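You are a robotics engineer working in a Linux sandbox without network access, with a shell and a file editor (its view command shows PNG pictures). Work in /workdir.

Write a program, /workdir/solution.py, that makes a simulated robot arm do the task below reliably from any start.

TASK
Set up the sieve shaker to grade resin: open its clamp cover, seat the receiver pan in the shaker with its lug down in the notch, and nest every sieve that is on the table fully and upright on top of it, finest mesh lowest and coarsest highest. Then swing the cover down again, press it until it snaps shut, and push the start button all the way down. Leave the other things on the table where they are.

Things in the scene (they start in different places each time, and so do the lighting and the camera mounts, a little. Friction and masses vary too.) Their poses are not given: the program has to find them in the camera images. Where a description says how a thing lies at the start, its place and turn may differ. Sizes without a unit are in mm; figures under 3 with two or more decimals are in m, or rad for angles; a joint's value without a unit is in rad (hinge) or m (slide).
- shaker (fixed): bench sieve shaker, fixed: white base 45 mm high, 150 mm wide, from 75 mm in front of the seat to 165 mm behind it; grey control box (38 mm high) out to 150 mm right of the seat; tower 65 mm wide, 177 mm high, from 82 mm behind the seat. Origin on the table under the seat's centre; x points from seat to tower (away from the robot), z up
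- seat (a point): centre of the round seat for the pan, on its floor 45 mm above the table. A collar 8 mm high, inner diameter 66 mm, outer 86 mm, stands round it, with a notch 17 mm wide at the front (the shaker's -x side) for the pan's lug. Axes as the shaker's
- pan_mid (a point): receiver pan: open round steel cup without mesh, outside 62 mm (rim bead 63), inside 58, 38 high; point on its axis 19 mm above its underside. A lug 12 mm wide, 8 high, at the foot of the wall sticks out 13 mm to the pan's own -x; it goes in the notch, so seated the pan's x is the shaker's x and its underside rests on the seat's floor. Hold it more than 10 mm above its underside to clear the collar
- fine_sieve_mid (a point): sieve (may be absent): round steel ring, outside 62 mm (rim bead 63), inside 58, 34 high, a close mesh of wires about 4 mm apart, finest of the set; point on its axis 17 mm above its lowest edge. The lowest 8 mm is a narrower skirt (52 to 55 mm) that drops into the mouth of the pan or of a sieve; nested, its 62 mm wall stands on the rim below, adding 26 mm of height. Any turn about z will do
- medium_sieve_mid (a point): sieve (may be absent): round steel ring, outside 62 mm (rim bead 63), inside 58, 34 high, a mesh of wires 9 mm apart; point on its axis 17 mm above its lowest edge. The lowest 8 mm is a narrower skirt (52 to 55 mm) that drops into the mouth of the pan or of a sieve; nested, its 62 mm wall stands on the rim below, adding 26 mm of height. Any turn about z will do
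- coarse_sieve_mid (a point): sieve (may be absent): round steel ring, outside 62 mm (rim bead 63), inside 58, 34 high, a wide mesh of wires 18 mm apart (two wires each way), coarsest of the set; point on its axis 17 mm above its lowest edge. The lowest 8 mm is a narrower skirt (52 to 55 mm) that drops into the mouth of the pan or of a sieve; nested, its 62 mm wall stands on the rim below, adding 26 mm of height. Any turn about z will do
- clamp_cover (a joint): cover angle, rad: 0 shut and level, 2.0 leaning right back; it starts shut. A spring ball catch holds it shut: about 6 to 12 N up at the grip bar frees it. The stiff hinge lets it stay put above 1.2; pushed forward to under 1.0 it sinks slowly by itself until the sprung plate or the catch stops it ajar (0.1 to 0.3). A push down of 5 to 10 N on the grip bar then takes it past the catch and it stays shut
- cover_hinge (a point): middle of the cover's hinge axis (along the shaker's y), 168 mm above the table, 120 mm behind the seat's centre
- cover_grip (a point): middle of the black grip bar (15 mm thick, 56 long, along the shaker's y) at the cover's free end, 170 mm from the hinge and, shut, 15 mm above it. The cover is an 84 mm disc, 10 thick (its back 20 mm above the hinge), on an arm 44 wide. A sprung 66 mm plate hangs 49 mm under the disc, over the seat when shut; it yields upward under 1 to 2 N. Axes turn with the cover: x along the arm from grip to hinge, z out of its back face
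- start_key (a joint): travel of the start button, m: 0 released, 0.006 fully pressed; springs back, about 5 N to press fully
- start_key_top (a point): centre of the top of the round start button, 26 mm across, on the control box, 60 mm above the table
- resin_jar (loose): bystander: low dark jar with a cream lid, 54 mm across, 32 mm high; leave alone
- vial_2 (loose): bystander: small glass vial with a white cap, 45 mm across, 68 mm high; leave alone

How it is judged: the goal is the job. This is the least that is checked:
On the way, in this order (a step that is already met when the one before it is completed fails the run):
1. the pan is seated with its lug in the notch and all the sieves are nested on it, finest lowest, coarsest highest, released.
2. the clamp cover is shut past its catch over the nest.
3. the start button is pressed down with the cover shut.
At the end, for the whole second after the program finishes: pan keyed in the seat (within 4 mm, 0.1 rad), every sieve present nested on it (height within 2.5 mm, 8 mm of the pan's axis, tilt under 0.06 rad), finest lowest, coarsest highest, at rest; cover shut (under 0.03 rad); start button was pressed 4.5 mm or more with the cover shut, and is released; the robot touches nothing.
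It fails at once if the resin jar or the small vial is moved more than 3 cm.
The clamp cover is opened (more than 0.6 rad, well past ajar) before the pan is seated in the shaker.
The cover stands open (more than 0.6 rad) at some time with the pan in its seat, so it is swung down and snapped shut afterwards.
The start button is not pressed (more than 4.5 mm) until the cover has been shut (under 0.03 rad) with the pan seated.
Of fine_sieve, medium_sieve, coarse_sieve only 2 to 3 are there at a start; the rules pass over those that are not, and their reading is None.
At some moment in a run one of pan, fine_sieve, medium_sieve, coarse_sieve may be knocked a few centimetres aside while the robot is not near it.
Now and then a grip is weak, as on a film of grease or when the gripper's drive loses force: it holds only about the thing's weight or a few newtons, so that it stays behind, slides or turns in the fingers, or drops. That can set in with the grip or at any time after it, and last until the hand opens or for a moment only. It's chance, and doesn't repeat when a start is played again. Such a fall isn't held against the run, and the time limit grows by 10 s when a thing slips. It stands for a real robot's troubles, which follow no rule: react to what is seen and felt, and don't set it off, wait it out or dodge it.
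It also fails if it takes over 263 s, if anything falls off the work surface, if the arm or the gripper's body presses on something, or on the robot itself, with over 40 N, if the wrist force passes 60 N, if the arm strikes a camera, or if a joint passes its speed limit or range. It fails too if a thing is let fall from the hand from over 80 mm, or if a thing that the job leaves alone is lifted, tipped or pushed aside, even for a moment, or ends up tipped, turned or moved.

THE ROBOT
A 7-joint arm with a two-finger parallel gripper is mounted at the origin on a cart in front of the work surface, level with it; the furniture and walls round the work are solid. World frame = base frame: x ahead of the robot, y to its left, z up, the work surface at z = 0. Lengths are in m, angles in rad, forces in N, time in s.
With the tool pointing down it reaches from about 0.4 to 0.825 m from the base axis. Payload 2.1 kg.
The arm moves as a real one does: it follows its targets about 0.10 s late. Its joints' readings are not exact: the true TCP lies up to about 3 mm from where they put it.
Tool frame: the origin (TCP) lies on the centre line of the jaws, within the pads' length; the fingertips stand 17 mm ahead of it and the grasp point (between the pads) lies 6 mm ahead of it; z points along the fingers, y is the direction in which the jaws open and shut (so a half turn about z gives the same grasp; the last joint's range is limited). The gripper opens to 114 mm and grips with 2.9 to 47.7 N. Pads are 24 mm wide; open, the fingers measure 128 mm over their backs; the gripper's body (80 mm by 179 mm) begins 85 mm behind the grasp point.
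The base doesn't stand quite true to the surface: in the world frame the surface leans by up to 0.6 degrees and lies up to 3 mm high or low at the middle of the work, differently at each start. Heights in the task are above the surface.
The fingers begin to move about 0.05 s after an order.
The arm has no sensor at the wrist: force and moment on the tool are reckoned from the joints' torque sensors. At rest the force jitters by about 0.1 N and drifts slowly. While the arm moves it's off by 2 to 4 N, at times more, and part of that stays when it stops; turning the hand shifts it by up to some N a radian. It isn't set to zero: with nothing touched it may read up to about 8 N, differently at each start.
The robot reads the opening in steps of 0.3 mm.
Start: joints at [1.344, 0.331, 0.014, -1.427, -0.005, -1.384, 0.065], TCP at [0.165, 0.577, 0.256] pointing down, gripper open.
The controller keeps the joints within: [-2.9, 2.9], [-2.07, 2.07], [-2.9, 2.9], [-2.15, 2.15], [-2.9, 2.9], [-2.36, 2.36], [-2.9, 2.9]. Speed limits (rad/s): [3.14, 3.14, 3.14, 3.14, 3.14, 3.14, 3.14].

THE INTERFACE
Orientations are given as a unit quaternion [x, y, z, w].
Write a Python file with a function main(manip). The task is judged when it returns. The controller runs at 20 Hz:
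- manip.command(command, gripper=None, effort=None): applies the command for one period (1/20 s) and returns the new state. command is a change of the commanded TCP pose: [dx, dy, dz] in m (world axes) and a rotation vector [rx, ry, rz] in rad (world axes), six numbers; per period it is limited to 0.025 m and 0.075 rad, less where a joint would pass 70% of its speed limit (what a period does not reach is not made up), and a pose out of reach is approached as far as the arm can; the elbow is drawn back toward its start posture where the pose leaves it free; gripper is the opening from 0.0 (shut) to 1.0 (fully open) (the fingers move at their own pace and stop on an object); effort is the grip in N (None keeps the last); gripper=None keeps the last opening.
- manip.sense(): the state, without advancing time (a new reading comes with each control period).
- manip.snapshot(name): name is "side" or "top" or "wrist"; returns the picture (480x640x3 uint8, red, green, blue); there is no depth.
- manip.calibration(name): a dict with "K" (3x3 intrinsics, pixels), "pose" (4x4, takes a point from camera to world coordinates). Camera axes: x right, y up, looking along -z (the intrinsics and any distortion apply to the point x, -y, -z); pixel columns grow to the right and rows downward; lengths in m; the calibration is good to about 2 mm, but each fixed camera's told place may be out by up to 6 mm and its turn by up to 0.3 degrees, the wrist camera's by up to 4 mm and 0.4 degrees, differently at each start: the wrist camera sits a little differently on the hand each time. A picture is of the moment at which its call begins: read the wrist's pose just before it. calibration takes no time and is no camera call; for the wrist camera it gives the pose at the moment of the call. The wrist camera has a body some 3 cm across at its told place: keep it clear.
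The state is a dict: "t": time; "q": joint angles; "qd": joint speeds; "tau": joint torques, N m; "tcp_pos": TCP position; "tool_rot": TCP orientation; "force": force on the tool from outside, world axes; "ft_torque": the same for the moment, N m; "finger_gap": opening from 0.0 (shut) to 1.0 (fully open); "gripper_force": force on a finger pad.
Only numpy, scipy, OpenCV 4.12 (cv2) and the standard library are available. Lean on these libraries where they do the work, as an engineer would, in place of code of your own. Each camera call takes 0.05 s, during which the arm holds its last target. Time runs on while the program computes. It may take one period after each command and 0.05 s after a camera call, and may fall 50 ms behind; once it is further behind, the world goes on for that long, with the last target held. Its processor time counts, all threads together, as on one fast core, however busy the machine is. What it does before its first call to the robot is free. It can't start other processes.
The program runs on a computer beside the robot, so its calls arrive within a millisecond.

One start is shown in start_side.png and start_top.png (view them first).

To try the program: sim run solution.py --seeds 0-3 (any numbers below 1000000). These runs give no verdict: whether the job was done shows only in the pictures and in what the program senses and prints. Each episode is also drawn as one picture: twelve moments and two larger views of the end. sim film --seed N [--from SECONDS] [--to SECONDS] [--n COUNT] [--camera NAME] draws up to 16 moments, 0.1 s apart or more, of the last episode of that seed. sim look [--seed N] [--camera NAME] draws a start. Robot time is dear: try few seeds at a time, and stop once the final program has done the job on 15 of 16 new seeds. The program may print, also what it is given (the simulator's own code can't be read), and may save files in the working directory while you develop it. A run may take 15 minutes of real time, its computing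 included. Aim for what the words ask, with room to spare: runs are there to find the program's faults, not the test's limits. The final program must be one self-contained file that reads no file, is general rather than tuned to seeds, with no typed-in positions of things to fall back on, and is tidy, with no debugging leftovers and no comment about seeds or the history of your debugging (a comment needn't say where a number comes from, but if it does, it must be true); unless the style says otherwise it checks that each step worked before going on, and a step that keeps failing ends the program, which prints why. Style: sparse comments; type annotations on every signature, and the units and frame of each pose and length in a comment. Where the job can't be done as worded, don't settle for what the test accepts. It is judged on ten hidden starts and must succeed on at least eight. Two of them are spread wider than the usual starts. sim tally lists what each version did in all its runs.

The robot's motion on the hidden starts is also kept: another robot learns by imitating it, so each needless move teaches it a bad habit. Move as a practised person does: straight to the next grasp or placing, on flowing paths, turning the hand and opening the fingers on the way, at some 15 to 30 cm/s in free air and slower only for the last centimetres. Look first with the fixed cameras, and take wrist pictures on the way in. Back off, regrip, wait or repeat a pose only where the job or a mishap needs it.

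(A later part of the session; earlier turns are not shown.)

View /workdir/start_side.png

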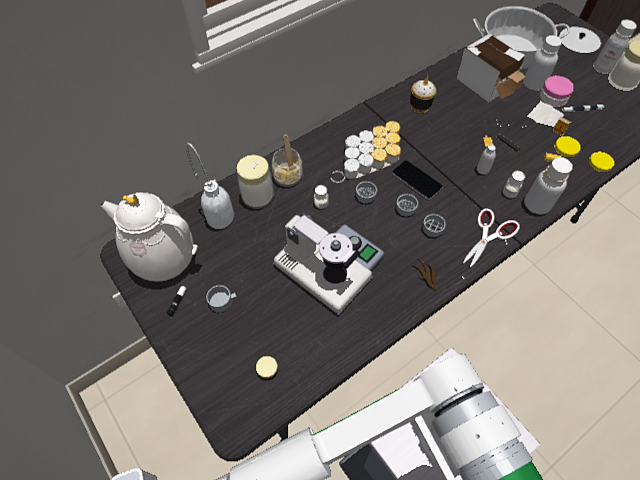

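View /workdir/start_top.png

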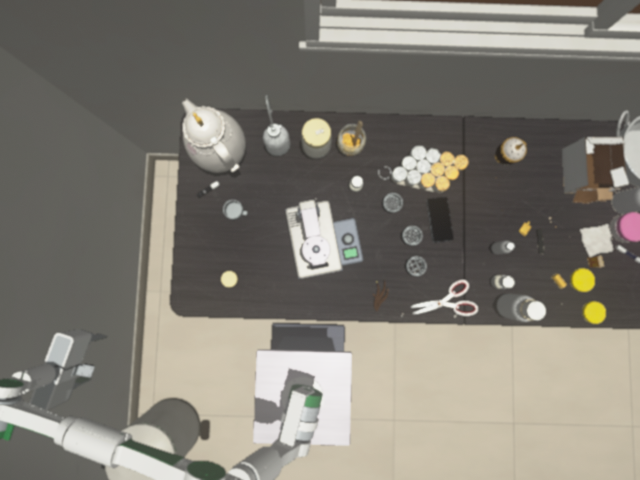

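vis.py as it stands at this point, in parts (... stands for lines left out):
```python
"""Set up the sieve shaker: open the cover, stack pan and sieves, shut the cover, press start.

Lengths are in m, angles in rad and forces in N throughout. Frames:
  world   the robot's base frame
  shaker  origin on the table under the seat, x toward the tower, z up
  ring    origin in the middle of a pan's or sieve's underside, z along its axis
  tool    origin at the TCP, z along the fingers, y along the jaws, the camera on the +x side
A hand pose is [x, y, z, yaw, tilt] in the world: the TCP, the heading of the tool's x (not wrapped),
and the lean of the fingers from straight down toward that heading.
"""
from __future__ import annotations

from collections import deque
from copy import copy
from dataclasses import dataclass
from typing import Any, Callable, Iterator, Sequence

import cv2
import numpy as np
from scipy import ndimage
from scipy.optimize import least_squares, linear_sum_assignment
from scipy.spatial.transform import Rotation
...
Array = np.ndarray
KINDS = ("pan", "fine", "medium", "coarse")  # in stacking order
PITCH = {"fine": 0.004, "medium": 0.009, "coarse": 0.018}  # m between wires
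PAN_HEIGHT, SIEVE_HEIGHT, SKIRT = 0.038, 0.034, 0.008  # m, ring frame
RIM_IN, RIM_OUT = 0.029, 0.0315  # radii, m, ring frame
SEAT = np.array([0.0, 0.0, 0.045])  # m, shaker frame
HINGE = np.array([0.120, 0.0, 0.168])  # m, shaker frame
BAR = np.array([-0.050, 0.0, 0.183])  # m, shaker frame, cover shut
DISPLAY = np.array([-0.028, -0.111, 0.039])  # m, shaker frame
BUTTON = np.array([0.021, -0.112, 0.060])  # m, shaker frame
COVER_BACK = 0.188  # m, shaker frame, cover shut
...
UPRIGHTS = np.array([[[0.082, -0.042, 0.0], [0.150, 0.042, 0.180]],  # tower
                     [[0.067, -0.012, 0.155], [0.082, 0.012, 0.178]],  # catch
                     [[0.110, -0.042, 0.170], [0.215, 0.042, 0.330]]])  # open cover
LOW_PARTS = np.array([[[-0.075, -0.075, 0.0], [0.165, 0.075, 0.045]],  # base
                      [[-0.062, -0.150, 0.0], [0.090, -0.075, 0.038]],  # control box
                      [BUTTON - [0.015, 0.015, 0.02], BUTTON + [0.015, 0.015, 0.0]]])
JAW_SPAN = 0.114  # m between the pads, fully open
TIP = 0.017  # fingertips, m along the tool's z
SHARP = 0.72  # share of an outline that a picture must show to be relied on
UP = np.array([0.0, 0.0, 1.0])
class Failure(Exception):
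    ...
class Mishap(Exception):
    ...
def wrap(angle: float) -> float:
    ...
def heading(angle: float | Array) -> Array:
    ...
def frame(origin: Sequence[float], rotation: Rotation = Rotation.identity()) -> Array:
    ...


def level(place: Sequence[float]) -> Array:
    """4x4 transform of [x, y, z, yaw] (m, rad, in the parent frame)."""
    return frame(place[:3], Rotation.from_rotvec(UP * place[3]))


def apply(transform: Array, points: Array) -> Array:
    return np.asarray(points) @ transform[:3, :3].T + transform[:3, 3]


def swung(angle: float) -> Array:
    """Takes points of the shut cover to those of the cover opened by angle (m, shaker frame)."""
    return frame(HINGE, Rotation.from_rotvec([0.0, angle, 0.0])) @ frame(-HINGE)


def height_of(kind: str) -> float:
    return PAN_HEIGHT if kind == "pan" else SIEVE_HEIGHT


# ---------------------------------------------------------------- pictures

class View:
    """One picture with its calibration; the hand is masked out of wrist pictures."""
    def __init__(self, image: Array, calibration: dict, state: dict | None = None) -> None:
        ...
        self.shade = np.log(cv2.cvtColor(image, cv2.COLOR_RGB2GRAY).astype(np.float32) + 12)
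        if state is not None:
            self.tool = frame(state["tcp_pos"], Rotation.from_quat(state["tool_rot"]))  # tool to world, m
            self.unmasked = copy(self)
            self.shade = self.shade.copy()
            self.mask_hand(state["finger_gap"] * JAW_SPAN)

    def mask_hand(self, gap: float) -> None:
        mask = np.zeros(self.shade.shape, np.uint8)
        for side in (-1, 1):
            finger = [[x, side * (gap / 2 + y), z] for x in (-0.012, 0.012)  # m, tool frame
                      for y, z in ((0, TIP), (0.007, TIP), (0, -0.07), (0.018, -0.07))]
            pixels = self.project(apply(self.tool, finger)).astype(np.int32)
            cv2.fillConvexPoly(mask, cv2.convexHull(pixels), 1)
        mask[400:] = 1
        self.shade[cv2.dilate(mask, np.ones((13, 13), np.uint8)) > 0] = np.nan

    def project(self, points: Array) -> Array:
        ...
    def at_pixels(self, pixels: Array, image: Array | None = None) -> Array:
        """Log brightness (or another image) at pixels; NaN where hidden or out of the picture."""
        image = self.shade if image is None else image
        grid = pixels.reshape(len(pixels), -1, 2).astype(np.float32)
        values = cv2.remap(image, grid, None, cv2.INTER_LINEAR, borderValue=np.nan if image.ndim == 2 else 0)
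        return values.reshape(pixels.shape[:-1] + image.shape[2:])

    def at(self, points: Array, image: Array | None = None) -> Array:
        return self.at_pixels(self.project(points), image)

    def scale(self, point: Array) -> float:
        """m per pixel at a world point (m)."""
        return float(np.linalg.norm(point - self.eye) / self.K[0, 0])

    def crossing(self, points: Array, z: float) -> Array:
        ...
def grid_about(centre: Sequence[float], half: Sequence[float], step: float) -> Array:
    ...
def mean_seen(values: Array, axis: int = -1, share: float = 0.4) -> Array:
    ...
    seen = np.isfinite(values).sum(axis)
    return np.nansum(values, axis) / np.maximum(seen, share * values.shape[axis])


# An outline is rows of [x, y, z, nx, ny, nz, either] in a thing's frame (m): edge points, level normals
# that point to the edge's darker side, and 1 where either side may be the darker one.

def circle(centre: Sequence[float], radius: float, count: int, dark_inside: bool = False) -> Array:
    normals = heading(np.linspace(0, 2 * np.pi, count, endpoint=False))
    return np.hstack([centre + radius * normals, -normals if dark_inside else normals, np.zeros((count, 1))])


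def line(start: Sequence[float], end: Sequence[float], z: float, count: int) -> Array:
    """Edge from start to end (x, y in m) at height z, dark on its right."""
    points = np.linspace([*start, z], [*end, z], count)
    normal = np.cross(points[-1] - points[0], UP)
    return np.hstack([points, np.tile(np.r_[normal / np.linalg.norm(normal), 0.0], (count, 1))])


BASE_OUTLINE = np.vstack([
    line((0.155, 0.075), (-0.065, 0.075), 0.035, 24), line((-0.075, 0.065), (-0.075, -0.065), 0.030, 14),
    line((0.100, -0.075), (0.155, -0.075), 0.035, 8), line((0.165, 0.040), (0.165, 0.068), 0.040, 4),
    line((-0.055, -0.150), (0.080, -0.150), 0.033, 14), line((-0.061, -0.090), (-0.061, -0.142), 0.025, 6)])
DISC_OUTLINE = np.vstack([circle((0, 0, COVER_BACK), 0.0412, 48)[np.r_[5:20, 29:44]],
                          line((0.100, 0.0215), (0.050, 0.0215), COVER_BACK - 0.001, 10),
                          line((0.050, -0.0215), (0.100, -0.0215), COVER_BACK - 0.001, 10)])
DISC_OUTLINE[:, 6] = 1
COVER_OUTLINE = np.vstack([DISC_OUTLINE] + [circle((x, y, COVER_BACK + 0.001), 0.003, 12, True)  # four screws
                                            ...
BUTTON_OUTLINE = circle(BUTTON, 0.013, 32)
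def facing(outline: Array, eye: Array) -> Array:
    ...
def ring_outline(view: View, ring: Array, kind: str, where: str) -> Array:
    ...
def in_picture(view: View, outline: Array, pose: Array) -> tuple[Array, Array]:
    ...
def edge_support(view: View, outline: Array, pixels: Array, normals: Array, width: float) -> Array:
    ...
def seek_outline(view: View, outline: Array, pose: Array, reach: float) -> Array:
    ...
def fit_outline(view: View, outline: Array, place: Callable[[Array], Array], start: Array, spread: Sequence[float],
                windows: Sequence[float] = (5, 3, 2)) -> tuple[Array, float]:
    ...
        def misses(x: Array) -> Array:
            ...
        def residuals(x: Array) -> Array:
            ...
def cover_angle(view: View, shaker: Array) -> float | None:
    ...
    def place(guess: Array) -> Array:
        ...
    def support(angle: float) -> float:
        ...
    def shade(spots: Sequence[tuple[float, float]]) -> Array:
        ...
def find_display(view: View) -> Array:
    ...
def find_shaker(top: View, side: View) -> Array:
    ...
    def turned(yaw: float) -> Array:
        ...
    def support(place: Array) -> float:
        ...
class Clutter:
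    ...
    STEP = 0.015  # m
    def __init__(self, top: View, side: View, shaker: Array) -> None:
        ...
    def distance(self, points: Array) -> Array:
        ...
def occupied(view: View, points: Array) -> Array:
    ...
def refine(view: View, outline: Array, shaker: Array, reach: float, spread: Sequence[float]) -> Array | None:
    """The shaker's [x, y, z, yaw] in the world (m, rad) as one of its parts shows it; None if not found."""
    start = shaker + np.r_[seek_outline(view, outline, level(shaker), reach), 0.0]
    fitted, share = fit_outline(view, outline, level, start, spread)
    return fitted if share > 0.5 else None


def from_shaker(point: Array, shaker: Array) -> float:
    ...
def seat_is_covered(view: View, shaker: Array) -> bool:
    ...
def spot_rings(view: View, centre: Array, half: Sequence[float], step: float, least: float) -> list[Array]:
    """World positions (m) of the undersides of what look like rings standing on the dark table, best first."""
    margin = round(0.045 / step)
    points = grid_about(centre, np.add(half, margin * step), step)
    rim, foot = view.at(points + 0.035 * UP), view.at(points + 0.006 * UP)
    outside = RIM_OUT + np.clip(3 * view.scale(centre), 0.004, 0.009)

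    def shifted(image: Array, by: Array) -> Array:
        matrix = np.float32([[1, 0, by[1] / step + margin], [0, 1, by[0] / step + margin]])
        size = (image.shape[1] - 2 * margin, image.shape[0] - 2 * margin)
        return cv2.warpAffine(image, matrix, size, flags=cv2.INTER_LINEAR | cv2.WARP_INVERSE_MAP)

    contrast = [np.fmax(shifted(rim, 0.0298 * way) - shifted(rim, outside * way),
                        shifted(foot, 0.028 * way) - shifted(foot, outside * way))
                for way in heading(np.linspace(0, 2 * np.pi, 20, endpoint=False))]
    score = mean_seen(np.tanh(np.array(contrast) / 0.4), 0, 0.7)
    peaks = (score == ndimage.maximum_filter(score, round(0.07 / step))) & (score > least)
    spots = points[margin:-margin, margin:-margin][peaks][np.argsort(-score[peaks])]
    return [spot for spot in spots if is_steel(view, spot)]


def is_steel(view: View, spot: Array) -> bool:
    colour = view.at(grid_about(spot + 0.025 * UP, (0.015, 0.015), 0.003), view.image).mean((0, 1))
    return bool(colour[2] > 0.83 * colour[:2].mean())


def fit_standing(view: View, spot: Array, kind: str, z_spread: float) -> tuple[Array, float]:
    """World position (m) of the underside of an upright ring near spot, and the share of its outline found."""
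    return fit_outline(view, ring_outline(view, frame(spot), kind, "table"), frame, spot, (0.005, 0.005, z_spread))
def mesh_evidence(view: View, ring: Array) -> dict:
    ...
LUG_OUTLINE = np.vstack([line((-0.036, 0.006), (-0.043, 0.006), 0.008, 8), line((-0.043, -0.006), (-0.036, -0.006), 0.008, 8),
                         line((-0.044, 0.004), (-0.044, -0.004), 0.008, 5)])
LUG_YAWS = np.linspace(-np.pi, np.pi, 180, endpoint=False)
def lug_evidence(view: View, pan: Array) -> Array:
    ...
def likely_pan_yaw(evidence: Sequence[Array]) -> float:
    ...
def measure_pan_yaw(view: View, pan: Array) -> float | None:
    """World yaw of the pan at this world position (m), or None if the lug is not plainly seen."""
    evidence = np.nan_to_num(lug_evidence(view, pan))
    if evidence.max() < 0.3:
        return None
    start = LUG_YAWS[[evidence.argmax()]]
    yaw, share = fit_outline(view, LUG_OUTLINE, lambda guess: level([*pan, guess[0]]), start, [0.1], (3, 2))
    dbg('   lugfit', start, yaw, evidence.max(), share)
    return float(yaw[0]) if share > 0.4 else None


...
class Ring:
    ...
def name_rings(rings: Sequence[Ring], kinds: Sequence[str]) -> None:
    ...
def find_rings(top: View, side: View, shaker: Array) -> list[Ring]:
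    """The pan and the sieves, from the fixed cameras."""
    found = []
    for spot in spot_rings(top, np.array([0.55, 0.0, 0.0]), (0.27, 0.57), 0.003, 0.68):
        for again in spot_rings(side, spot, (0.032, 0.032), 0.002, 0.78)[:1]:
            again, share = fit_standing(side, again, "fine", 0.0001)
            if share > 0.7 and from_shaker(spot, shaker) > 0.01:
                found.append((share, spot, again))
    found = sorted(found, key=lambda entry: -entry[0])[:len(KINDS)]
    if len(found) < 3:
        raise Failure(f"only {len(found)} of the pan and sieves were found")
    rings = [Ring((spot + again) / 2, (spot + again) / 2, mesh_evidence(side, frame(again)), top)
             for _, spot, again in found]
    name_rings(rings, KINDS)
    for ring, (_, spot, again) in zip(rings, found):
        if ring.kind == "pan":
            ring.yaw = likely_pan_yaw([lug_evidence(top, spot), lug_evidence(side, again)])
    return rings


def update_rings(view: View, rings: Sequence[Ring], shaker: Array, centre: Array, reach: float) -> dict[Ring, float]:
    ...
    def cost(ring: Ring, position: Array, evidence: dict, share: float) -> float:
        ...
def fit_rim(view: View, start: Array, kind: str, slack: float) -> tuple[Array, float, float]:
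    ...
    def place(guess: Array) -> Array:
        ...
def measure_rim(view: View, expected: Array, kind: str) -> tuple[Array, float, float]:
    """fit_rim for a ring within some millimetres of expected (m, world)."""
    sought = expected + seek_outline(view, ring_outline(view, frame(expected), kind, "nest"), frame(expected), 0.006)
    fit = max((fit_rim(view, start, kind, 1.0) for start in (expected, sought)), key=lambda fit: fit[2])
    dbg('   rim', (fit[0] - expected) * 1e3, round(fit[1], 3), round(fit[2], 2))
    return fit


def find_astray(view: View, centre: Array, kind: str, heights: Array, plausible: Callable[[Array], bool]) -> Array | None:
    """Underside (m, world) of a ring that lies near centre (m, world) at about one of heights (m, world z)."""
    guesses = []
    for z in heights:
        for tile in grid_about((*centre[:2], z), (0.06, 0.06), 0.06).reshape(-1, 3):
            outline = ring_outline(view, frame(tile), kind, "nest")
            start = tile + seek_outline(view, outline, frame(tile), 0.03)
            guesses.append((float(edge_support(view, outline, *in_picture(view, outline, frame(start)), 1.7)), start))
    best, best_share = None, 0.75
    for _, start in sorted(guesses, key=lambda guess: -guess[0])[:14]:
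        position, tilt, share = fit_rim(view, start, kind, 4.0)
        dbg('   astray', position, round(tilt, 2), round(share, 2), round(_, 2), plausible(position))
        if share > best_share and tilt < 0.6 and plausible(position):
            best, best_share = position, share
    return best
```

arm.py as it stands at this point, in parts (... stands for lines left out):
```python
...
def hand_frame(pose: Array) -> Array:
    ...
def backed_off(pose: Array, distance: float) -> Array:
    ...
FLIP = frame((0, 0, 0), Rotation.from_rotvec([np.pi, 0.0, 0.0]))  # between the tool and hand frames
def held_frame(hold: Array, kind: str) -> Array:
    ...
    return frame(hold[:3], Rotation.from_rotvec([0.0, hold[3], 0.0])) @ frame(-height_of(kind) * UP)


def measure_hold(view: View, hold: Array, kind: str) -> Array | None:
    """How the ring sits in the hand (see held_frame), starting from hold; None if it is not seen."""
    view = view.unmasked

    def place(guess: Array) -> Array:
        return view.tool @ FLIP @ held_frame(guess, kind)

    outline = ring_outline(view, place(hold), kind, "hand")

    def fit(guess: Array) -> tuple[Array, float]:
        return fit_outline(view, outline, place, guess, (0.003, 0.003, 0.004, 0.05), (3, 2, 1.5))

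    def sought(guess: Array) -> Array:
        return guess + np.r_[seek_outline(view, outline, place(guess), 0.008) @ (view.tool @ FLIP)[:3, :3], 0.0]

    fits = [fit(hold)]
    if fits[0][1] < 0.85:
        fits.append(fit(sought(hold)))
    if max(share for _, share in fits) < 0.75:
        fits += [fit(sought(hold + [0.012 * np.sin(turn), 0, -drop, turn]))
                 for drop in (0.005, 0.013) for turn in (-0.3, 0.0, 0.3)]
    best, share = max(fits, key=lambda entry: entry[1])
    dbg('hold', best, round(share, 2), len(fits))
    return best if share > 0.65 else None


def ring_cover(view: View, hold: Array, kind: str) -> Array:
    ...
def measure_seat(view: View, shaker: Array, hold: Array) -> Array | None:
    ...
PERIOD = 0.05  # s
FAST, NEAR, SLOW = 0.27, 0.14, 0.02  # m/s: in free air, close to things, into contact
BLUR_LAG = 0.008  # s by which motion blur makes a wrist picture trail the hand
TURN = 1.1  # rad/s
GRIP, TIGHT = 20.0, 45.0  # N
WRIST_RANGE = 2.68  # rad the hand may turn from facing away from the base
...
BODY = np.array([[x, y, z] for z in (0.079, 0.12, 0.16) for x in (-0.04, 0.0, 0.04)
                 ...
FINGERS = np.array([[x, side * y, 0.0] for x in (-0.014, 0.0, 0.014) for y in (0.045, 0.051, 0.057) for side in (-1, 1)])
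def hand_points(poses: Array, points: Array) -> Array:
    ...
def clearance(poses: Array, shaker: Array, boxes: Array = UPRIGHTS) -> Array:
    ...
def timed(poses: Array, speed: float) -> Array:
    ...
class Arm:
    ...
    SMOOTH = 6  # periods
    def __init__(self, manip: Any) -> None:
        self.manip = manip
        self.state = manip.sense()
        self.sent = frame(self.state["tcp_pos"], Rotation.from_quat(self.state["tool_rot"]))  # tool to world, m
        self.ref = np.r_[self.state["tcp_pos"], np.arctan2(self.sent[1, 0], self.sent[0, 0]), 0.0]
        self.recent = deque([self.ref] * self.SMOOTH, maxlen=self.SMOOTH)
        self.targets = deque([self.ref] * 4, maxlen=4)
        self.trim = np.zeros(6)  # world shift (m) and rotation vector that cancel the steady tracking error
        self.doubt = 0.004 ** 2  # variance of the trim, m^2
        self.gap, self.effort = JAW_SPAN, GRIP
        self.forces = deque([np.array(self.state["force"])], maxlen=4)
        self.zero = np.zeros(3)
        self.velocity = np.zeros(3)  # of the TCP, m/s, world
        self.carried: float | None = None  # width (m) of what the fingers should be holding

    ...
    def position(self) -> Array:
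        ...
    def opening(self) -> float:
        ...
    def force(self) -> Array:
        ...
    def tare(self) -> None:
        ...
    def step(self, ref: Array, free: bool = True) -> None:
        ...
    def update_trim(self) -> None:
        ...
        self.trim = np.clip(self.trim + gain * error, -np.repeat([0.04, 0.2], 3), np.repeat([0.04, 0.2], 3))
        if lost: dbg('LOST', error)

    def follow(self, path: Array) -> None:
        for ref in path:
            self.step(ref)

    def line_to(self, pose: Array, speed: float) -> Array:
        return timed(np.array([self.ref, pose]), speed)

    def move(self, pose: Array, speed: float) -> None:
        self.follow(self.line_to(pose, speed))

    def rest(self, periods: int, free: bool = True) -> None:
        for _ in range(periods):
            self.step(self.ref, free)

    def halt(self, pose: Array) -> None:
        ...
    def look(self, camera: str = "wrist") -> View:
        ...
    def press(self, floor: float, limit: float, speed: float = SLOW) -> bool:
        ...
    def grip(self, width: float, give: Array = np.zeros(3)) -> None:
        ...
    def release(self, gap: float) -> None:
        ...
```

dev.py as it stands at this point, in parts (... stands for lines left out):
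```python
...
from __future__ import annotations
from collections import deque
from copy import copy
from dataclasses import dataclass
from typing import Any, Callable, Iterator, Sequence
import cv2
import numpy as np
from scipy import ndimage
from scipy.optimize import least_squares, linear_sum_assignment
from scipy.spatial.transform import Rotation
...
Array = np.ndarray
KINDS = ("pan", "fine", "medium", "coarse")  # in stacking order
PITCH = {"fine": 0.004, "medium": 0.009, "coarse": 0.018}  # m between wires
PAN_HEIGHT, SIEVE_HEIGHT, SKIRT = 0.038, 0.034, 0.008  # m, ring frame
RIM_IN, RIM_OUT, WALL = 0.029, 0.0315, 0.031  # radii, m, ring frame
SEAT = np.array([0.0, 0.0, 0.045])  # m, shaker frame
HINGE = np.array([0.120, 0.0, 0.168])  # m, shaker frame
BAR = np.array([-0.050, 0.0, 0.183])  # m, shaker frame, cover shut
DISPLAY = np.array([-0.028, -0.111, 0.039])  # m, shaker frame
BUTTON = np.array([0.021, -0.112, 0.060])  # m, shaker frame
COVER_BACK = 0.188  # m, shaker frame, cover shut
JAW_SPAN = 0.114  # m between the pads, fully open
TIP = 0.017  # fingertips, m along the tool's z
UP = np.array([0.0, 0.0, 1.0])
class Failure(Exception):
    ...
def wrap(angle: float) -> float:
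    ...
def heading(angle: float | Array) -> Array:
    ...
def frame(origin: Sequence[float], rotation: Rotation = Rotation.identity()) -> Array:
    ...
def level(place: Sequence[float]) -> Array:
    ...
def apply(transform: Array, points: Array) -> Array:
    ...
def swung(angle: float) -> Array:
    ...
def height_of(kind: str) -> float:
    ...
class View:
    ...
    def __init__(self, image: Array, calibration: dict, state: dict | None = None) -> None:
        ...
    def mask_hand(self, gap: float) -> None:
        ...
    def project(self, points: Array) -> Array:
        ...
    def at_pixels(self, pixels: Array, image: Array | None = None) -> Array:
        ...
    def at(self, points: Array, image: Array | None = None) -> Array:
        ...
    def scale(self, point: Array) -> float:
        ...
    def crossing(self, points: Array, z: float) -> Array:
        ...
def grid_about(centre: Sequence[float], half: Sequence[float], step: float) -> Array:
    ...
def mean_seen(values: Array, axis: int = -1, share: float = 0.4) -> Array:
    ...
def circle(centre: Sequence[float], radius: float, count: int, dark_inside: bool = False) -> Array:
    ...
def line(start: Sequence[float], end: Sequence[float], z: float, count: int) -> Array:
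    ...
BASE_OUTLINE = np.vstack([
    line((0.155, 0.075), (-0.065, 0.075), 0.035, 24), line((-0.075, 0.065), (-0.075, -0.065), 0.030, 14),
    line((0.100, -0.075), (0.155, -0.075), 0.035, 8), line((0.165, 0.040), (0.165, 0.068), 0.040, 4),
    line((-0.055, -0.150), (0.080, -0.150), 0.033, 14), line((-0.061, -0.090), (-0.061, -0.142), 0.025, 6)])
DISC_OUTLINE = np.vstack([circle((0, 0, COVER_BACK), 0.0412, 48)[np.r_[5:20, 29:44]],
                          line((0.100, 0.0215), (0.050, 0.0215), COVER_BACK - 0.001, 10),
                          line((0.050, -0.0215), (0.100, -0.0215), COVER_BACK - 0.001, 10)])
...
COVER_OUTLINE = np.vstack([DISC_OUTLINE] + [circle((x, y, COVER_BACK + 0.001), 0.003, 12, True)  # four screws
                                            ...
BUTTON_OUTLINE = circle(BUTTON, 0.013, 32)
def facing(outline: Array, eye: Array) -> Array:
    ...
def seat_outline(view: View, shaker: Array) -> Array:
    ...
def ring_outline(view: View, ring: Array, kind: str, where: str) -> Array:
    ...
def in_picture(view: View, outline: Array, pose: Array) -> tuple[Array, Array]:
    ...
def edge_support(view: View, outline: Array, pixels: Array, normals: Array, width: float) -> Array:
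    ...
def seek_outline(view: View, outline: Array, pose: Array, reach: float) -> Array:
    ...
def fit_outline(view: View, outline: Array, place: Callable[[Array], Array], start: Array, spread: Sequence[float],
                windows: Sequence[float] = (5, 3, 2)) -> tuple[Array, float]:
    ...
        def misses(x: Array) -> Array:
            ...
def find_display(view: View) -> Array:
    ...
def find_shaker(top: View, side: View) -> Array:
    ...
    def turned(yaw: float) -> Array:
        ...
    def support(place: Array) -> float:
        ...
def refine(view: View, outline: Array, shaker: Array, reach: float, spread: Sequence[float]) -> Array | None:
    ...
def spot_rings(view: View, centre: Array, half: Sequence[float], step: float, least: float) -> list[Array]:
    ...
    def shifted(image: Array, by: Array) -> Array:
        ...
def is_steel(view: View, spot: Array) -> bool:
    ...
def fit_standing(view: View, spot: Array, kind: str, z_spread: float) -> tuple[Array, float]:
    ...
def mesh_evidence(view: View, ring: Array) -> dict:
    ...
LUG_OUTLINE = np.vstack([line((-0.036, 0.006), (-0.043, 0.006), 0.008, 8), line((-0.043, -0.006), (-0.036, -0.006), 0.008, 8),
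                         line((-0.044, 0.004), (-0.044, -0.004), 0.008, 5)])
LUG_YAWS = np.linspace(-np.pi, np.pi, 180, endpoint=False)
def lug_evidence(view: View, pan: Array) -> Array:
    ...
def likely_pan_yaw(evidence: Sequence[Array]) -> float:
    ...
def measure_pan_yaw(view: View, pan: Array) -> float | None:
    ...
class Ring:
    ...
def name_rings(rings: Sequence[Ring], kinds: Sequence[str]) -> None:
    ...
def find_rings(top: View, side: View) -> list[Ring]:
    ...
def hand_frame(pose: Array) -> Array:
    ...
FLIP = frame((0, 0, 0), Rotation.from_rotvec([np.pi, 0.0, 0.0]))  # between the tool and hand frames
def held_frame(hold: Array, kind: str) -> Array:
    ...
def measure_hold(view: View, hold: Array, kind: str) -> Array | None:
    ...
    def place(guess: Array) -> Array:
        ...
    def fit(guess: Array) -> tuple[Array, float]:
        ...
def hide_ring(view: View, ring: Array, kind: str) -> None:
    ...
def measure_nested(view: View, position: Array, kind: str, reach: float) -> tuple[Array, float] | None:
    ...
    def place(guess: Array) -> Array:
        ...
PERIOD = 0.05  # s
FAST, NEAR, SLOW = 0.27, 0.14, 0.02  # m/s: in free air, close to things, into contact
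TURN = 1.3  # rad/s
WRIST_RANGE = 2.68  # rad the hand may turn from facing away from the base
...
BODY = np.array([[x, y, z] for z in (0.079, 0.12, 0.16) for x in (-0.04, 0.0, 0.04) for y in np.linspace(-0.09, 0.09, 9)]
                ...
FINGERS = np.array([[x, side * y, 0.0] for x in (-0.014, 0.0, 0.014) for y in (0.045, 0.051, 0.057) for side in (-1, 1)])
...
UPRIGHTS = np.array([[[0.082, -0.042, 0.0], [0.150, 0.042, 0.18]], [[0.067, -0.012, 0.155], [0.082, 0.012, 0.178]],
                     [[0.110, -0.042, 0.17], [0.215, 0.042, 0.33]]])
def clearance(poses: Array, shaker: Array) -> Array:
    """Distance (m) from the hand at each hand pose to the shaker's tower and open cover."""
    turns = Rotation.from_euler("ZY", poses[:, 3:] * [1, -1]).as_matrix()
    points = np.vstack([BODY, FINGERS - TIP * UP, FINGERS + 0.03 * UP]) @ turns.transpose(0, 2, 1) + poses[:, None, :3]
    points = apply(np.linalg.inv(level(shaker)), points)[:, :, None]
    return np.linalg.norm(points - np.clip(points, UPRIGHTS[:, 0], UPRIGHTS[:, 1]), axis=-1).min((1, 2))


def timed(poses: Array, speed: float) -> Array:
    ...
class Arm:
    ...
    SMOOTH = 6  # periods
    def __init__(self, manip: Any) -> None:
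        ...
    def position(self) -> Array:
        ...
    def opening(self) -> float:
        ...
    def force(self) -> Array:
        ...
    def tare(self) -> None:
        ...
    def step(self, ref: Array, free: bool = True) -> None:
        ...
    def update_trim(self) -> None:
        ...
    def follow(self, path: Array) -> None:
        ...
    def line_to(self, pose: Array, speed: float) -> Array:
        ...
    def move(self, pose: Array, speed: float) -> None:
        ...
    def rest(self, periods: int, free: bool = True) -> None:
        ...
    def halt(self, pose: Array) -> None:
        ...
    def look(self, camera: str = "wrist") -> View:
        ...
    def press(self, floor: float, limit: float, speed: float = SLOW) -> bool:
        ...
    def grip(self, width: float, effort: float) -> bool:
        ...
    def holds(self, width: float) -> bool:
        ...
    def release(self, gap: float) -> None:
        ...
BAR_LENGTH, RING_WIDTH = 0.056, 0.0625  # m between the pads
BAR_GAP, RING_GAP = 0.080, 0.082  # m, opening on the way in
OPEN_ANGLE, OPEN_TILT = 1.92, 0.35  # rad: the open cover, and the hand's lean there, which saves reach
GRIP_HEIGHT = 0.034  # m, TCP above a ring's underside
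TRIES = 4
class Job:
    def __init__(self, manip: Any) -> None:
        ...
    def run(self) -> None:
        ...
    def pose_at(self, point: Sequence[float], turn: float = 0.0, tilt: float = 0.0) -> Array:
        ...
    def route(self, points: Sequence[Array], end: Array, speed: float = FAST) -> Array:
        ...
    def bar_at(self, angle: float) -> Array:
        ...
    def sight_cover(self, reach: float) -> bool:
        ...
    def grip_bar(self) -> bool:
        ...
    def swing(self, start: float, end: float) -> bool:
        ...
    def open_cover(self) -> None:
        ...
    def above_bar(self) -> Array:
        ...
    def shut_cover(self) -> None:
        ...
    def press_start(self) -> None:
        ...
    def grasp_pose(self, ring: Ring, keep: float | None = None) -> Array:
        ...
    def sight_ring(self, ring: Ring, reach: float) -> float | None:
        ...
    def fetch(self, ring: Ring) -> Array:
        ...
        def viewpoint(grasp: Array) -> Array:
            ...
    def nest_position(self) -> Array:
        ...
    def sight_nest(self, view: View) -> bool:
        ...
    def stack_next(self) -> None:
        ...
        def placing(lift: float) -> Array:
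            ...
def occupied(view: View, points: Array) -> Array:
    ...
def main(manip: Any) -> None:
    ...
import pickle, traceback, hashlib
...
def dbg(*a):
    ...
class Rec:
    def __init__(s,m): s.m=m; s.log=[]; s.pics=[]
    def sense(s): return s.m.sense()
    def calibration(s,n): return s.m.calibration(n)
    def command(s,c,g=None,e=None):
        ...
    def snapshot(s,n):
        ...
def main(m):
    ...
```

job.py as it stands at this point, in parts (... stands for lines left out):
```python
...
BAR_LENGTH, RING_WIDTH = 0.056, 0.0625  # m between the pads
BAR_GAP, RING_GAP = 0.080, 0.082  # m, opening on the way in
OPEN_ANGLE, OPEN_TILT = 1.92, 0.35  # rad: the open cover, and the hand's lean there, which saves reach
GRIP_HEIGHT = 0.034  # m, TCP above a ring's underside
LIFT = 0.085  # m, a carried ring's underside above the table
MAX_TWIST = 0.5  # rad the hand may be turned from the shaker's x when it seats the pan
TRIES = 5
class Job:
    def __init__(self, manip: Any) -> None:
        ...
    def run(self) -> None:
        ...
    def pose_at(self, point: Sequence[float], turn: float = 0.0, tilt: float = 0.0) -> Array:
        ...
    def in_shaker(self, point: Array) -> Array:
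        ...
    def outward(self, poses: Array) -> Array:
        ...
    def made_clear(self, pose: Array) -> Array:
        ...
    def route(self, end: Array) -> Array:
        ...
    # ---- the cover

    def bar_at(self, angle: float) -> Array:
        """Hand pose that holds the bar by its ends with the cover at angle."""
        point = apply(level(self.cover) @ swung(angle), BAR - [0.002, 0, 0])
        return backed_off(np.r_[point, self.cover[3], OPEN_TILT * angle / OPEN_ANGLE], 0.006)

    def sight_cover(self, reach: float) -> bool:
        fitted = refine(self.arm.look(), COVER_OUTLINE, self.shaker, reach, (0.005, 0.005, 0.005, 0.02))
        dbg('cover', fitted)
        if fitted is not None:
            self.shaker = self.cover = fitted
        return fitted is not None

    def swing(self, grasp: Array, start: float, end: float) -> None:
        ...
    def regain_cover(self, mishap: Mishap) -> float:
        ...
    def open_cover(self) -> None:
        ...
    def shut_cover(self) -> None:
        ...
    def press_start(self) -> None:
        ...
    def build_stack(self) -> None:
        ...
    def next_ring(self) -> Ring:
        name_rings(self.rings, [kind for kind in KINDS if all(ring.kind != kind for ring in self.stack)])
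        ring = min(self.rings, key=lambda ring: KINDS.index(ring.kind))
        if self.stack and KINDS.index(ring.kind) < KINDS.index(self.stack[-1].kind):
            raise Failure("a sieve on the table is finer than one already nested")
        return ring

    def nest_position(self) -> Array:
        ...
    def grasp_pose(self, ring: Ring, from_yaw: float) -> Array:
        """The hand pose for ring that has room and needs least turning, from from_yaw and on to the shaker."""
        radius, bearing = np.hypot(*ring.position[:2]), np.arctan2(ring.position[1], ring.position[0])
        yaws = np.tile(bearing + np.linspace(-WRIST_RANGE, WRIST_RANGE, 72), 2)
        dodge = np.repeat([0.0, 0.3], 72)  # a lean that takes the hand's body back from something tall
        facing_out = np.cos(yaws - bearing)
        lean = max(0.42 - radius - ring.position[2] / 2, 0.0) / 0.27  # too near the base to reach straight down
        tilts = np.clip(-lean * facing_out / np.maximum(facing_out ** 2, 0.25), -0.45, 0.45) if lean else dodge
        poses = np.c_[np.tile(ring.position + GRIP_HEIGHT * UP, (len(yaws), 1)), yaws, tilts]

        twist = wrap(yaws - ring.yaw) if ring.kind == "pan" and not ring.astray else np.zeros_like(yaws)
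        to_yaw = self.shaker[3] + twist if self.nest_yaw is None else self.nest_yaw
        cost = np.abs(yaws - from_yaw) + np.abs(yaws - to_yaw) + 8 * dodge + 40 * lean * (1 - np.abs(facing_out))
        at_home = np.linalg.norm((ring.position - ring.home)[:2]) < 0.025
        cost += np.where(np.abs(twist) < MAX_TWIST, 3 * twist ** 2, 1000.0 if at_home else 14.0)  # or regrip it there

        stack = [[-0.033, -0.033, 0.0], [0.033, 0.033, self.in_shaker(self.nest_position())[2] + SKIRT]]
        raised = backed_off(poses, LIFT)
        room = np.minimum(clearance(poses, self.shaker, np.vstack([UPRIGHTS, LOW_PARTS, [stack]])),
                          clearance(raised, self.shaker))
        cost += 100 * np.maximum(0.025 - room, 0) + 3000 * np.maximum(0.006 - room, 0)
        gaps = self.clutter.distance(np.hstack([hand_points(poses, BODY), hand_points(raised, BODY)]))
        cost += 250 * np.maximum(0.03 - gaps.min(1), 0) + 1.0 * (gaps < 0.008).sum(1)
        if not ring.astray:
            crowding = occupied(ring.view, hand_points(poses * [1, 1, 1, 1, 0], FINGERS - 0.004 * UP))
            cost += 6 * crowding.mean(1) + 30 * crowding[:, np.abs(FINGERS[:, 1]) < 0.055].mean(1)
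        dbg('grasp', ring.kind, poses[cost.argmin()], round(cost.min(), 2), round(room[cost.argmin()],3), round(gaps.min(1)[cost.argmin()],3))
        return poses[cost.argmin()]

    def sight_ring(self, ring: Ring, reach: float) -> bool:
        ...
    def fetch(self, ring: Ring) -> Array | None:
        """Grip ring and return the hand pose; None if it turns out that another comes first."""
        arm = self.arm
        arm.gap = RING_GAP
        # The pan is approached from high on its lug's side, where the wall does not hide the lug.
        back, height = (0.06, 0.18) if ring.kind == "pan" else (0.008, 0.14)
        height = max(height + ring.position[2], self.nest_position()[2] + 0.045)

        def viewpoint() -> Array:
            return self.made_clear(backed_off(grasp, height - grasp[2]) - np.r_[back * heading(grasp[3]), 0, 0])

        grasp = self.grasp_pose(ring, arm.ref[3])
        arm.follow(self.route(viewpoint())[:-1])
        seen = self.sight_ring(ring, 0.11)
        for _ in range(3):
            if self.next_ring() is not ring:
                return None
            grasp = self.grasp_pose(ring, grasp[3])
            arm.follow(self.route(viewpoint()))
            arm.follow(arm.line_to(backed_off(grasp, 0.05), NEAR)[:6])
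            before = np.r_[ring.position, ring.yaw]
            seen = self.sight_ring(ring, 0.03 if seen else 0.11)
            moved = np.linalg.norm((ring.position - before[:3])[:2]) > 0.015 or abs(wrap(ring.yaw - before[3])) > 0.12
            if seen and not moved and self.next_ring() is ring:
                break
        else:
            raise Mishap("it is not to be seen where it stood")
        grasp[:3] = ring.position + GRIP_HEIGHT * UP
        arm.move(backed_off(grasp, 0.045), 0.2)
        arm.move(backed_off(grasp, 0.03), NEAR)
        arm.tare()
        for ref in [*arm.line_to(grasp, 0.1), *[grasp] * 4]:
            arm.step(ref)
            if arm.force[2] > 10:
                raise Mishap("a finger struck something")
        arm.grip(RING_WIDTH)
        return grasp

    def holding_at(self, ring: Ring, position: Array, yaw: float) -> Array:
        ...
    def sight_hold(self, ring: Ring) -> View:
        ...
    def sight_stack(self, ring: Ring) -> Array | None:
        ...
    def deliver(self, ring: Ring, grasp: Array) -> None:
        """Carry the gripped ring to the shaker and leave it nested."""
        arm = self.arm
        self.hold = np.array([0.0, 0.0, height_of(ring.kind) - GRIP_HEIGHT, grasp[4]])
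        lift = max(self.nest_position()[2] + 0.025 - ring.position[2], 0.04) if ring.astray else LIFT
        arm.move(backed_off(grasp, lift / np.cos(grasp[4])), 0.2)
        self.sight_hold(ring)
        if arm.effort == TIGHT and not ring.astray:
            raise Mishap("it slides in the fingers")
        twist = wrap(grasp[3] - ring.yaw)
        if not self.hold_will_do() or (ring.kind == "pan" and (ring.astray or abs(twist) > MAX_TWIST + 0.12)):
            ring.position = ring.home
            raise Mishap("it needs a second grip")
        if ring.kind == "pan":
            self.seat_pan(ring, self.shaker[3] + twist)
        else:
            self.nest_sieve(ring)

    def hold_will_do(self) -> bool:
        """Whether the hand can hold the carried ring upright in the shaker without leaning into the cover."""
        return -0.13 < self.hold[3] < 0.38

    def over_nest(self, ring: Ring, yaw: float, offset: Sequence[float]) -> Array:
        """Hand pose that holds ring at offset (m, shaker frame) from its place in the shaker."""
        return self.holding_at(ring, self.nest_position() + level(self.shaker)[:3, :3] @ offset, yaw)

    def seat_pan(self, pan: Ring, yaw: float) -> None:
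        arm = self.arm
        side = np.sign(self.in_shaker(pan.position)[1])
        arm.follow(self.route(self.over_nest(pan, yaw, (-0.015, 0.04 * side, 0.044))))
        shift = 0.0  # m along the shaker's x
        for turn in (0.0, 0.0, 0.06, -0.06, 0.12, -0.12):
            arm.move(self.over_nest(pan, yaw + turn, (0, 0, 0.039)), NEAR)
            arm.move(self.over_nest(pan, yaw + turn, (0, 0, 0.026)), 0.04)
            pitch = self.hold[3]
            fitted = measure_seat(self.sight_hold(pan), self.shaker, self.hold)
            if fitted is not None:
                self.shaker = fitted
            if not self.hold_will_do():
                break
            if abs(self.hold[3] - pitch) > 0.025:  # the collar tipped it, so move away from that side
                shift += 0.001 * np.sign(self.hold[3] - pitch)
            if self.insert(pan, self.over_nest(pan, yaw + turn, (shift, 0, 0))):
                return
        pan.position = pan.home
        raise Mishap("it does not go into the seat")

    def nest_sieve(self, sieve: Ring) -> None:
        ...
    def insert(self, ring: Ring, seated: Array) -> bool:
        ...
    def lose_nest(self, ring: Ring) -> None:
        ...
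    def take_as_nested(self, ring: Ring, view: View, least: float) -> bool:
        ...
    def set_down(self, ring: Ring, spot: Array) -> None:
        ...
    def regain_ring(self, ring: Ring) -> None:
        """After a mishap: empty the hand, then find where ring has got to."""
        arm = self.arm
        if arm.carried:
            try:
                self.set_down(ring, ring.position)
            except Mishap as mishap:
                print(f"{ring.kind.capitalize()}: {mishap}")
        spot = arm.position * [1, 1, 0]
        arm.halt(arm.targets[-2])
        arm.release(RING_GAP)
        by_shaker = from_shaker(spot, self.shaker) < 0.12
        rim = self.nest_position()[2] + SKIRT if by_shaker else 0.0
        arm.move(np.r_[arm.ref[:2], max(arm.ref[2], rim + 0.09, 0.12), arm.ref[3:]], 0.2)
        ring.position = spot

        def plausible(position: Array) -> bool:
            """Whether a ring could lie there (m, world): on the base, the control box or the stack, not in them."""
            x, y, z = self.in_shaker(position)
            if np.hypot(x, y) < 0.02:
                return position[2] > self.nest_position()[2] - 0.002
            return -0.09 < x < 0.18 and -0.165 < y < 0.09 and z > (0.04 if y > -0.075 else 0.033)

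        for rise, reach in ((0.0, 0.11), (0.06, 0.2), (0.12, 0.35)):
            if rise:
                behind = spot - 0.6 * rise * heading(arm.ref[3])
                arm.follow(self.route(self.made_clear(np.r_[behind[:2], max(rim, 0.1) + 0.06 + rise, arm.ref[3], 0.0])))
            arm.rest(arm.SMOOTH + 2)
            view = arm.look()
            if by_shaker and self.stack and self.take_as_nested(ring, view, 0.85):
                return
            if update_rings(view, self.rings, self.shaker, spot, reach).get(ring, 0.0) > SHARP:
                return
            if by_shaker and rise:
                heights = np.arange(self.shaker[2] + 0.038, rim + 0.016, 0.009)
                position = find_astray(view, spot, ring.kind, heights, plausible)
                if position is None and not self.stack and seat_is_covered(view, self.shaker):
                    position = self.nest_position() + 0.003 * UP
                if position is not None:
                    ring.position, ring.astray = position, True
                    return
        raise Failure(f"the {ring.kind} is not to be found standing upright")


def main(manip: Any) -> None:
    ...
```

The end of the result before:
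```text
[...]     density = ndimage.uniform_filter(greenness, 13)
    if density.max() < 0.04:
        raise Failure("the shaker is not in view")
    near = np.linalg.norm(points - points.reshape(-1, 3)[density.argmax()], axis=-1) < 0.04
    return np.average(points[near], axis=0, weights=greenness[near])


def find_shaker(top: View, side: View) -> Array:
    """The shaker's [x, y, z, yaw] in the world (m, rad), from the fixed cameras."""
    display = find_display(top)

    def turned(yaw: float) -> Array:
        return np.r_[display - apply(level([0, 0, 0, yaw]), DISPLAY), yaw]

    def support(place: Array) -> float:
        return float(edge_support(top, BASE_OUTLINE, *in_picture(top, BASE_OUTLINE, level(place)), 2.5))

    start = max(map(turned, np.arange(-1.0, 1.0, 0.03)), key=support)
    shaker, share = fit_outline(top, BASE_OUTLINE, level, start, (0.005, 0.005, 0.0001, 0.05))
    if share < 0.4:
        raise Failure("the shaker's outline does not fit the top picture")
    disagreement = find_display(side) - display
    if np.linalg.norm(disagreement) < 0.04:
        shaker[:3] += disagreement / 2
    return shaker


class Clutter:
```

```bash
cd /workdir && cat > build.py <<'E'
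import re,ast
s=open('vis.py').read().rstrip('\n')+'\n\n\n'+open('arm.py').read().strip('\n')+'\n\n\n'+open('job.py').read().strip('\n')+'\n'
s=''.join(l for l in s.splitlines(True) if 'dbg(' not in l)
s=re.sub(r'\n{4,}','\n\n\n',s)
open('solution.py','w').write(s)
t=ast.parse(s)
for i,l in enumerate(s.splitlines(),1):
    if len(l)>120: print('long',i,len(l),l)
names=[n.id for n in ast.walk(t) if isinstance(n,ast.Name) and isinstance(n.ctx,ast.Load)]+[n.attr for n in ast.walk(t) if isinstance(n,ast.Attribute) and isinstance(n.ctx,ast.Load)]
for n in ast.walk(t):
    if isinstance(n,ast.FunctionDef):
        if n.returns is None or any(a.annotation is None and a.arg!='self' for a in n.args.args): print('annot',n.name)
        if n.name not in names and n.name not in('main','__init__'): print('unused def',n.name)
        loads={m.id for m in ast.walk(n) if isinstance(m,ast.Name) and isinstance(m.ctx,ast.Load)}
        for m in ast.walk(n):
            if isinstance(m,ast.Name) and isinstance(m.ctx,ast.Store) and m.id not in loads and m.id!='_': print('unused local',n.name,m.id)
        for a in n.args.args:
            if a.arg not in loads and a.arg!='self': print('unused arg',n.name,a.arg)
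    if isinstance(n,ast.Lambda): print('lambda',n.lineno)
    if isinstance(n,ast.alias) and (n.asname or n.name) not in names: print('unused import',n.name)
    if isinstance(n,ast.Name) and isinstance(n.ctx,ast.Store) and n.id.isupper() and n.id not in names: print('unused const',n.id)
    if isinstance(n,ast.Attribute) and isinstance(n.ctx,ast.Store) and n.attr not in names: print('unused attr',n.attr)
print(len(s.splitlines()))
E
python3 build.py
```

```text
long 192 121     """The rim's edges and the wall's foot of a ring at a 4x4 world pose (m), on the "table", in the "hand" or "nest"."""
long 442 126 LUG_OUTLINE = np.vstack([line((-0.036, 0.006), (-0.043, 0.006), 0.008, 8), line((-0.043, -0.006), (-0.036, -0.006), 0.008, 8),
long 566 122 def find_astray(view: View, centre: Array, kind: str, heights: Array, plausible: Callable[[Array], bool]) -> Array | None:
long 632 122     hull = cv2.convexHull(view.project(apply(view.tool @ FLIP @ held_frame(hold, kind), points)).round().astype(np.int32))
long 661 121 FINGERS = np.array([[x, side * y, 0.0] for x in (-0.014, 0.0, 0.014) for y in (0.045, 0.051, 0.057) for side in (-1, 1)])
long 666 121     return points @ Rotation.from_euler("ZY", poses[:, 3:] * [1, -1]).as_matrix().transpose(0, 2, 1) + poses[:, None, :3]
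long 748 123         lost = np.linalg.norm(error * [1, 1, 1, 0.2, 0.2, 0.2]) > 0.006 + 0.1 * pace  # a limit swallowed part of a command
long 799 125                 self.halt(self.targets[-1] + np.r_[np.clip(0.0001 * (pull - 4 * np.sign(pull)), -0.001, 0.001) * give, 0, 0])
long 1082 123         ring.position = np.r_[ring.position[:2], np.clip(ring.position[2], self.shaker[2] - 0.006, self.shaker[2] + 0.003)]
long 1152 128         return position if share > 0.55 and np.all(np.abs(position - self.stack[-1].position) < [0.009, 0.009, 0.014]) else None
unused import annotations
unused import Iterator
lambda 470
lambda 562
lambda 625
lambda 501
lambda 575
lambda 1034
1333
```

```bash
cd /workdir && python3 - <<'E'
def sub(f,pairs):
    s=open(f).read()
    for a,b in pairs:
        assert s.count(a)==1,(f,a,s.count(a))
        s=s.replace(a,b)
    open(f,'w').write(s)
sub('vis.py',[
("from typing import Any, Callable, Iterator, Sequence","from operator import itemgetter\nfrom typing import Any, Callable, Sequence"),
("the camera on the +x side\n","the camera on the +x side\n  hand    the tool frame turned half round its x, so that z points up the wrist\n"),
('''    """The rim's edges and the wall's foot of a ring at a 4x4 world pose (m), on the "table", in the "hand" or "nest"."""''','''    """Rim and foot of a ring at a 4x4 world pose (m); where is "table", "hand" or "nest"."""'''),
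('''LUG_OUTLINE = np.vstack([line((-0.036, 0.006), (-0.043, 0.006), 0.008, 8), line((-0.043, -0.006), (-0.036, -0.006), 0.008, 8),
''','''LUG_OUTLINE = np.vstack([line((-0.036, 0.006), (-0.043, 0.006), 0.008, 8),  # m, ring frame
                         line((-0.043, -0.006), (-0.036, -0.006), 0.008, 8),
'''),
("heights: Array, plausible: Callable[[Array], bool]) -> Array | None:","heights: Array,\n                plausible: Callable[[Array], bool]) -> Array | None:"),
("BASE_OUTLINE = np.vstack([\n","# Outlines of the shaker's parts (m, shaker frame, cover shut)\nBASE_OUTLINE = np.vstack([\n"),
('''    start = LUG_YAWS[[evidence.argmax()]]
    yaw, share = fit_outline(view, LUG_OUTLINE, lambda guess: level([*pan, guess[0]]), start, [0.1], (3, 2))
    dbg('   lugfit', start, yaw, evidence.max(), share)''','''
    def place(guess: Array) -> Array:
        return level([*pan, guess[0]])

    yaw, share = fit_outline(view, LUG_OUTLINE, place, LUG_YAWS[[evidence.argmax()]], [0.1], (3, 2))
    dbg('   lugfit', yaw, evidence.max(), share)'''),
("sorted(found, key=lambda entry: -entry[0])","sorted(found, key=itemgetter(0), reverse=True)"),
("key=lambda fit: fit[2])","key=itemgetter(2))"),
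("sorted(guesses, key=lambda guess: -guess[0])","sorted(guesses, key=itemgetter(0), reverse=True)"),
('''def apply(transform: Array, points: Array) -> Array:
''','''def apply(transform: Array, points: Array) -> Array:
    """Points (m) taken from a transform's own frame to its parent frame."""
'''),
('''def height_of(kind: str) -> float:
''','''def height_of(kind: str) -> float:
    """Height of a ring's rim (m, ring frame)."""
'''),
('''    def mask_hand(self, gap: float) -> None:
''','''    def mask_hand(self, gap: float) -> None:
        """Blank out the hand's body and its fingers, which stand gap (m) apart."""
'''),
('''    def at(self, points: Array, image: Array | None = None) -> Array:
''','''    def at(self, points: Array, image: Array | None = None) -> Array:
        """at_pixels for world points (m)."""
'''),
('''dark_inside: bool = False) -> Array:
''','''dark_inside: bool = False) -> Array:
    """Level round edge of radius (m) about centre (m, the thing's frame)."""
'''),
('''def is_steel(view: View, spot: Array) -> bool:
''','''def is_steel(view: View, spot: Array) -> bool:
    """Whether what stands at spot (m, world) is grey rather than cream."""
'''),
('''    """The shaker's [x, y, z, yaw] in the world (m, rad) as one of its parts shows it; None if not found."""''','''    """The shaker's [x, y, z, yaw] in the world (m, rad) from a part within reach (m); None if not found."""'''),
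('''    """World positions (m) of the undersides of what look like rings standing on the dark table, best first."""''','''    """Undersides (m, world) of what look like rings on the dark table, best first, on a grid as in grid_about."""'''),
])
sub('arm.py',[
("key=lambda entry: entry[1])","key=itemgetter(1))"),
('''    hull = cv2.convexHull(view.project(apply(view.tool @ FLIP @ held_frame(hold, kind), points)).round().astype(np.int32))
''','''    pixels = view.project(apply(view.tool @ FLIP @ held_frame(hold, kind), points))
    hull = cv2.convexHull(pixels.round().astype(np.int32))
'''),
("for x in (-0.014, 0.0, 0.014) for y in (0.045, 0.051, 0.057) for side","for x in (-0.014, 0.0, 0.014)\n                    for y in (0.045, 0.051, 0.057) for side"),
('''    return points @ Rotation.from_euler("ZY", poses[:, 3:] * [1, -1]).as_matrix().transpose(0, 2, 1) + poses[:, None, :3]''','''    turns = Rotation.from_euler("ZY", poses[:, 3:] * [1, -1]).as_matrix()
    return points @ turns.transpose(0, 2, 1) + poses[:, None, :3]'''),
("  # a limit swallowed part of a command","  # a limit cut a command short"),
('''                self.halt(self.targets[-1] + np.r_[np.clip(0.0001 * (pull - 4 * np.sign(pull)), -0.001, 0.001) * give, 0, 0])''','''                shift = np.clip(0.0001 * (pull - 4 * np.sign(pull)), -0.001, 0.001) * give
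                self.halt(self.targets[-1] + np.r_[shift, 0, 0])'''),
('''    def line_to(self, pose: Array, speed: float) -> Array:
''','''    def line_to(self, pose: Array, speed: float) -> Array:
        """Straight path to a hand pose at speed (m/s)."""
'''),
('''    def move(self, pose: Array, speed: float) -> None:
''','''    def move(self, pose: Array, speed: float) -> None:
        """Head straight for a hand pose at speed (m/s); returns while still moving, so that moves blend."""
'''),
("        self.gap, self.effort = JAW_SPAN, GRIP\n","        self.gap, self.effort = JAW_SPAN, GRIP  # m, N\n"),
("        self.recent = deque([self.ref] * self.SMOOTH, maxlen=self.SMOOTH)\n        self.targets = deque([self.ref] * 4, maxlen=4)\n","        self.recent = deque([self.ref] * self.SMOOTH, maxlen=self.SMOOTH)  # the latest reference hand poses\n        self.targets = deque([self.ref] * 4, maxlen=4)  # the same, smoothed\n"),
("        self.zero = np.zeros(3)\n","        self.zero = np.zeros(3)  # N, world\n"),
])
sub('job.py',[
('''        ring.position = np.r_[ring.position[:2], np.clip(ring.position[2], self.shaker[2] - 0.006, self.shaker[2] + 0.003)]''','''        table = self.shaker[2]  # m, world z
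        ring.position = np.r_[ring.position[:2], np.clip(ring.position[2], table - 0.006, table + 0.003)]'''),
('''        return position if share > 0.55 and np.all(np.abs(position - self.stack[-1].position) < [0.009, 0.009, 0.014]) else None''','''        in_place = np.all(np.abs(position - self.stack[-1].position) < [0.009, 0.009, 0.014])
        return position if share > 0.55 and in_place else None'''),
("        ring = min(self.rings, key=lambda ring: KINDS.index(ring.kind))\n","        ring = next(ring for kind in KINDS for ring in self.rings if ring.kind == kind)\n"),
('''    def sight_cover(self, reach: float) -> bool:
''','''    def sight_cover(self, reach: float) -> bool:
        """Update the shaker's place, by up to reach (m), from a wrist picture of the shut cover."""
'''),
('''    def seat_pan(self, pan: Ring, yaw: float) -> None:
''','''    def seat_pan(self, pan: Ring, yaw: float) -> None:
        """Lower the carried pan into the collar; yaw is the hand's (world) that brings the lug to the notch."""
'''),
('''        """Carry the gripped ring to the shaker and leave it nested."""''','''        """Carry the ring, gripped at the hand pose grasp, to the shaker and leave it nested."""'''),
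("else (0.008, 0.14)\n","else (0.008, 0.14)  # m behind it and above it\n"),
("else 0.0\n        arm.move(np.r_[arm.ref[:2], max(arm.ref[2], rim","else 0.0  # m, world z\n        arm.move(np.r_[arm.ref[:2], max(arm.ref[2], rim"),
("        stack = [[-0.033, -0.033, 0.0],","        # The stack so far as a box (m, shaker frame)\n        stack = [[-0.033, -0.033, 0.0],"),
("        spot = arm.position * [1, 1, 0]\n","        spot = arm.position * [1, 1, 0]  # m, world\n"),
])
E
python3 build.py; grep -n -i "seed\|dbg\|open(" solution.py; for s in 100 101 102 103; do sim run solution.py --seeds $s > d/f$s.txt 2>&1 & done; wait; cat d/f10[0-3].txt
```

```text
unused import annotations
1358
seed 100: ran (39.62 s, 0.27 s of it while the program computed)
  peaks (forces smoothed over 0.04 s; joint_speed as a share of its limit): {'wrist_N': 18.98, 'joint_speed': 0.44}
seed 100 drawn, picture: /workdir/pics/film_69_100.png
1 run
seed 101: ran (39.88 s, 0.33 s of it while the program computed)
  peaks (forces smoothed over 0.04 s; joint_speed as a share of its limit): {'wrist_N': 22.99, 'joint_speed': 0.35}
seed 101 drawn, picture: /workdir/pics/film_70_101.png
1 run
seed 102: ran (39.63 s, 0.23 s of it while the program computed)
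  peaks (forces smoothed over 0.04 s; joint_speed as a share of its limit): {'wrist_N': 24.36, 'joint_speed': 0.32}
seed 102 drawn, picture: /workdir/pics/film_71_102.png
1 run
seed 103: ran (40.62 s, 0.37 s of it while the program computed)
  peaks (forces smoothed over 0.04 s; joint_speed as a share of its limit): {'wrist_N': 19.27, 'joint_speed': 0.52}
seed 103 drawn, picture: /workdir/pics/film_68_103.png
1 run
```

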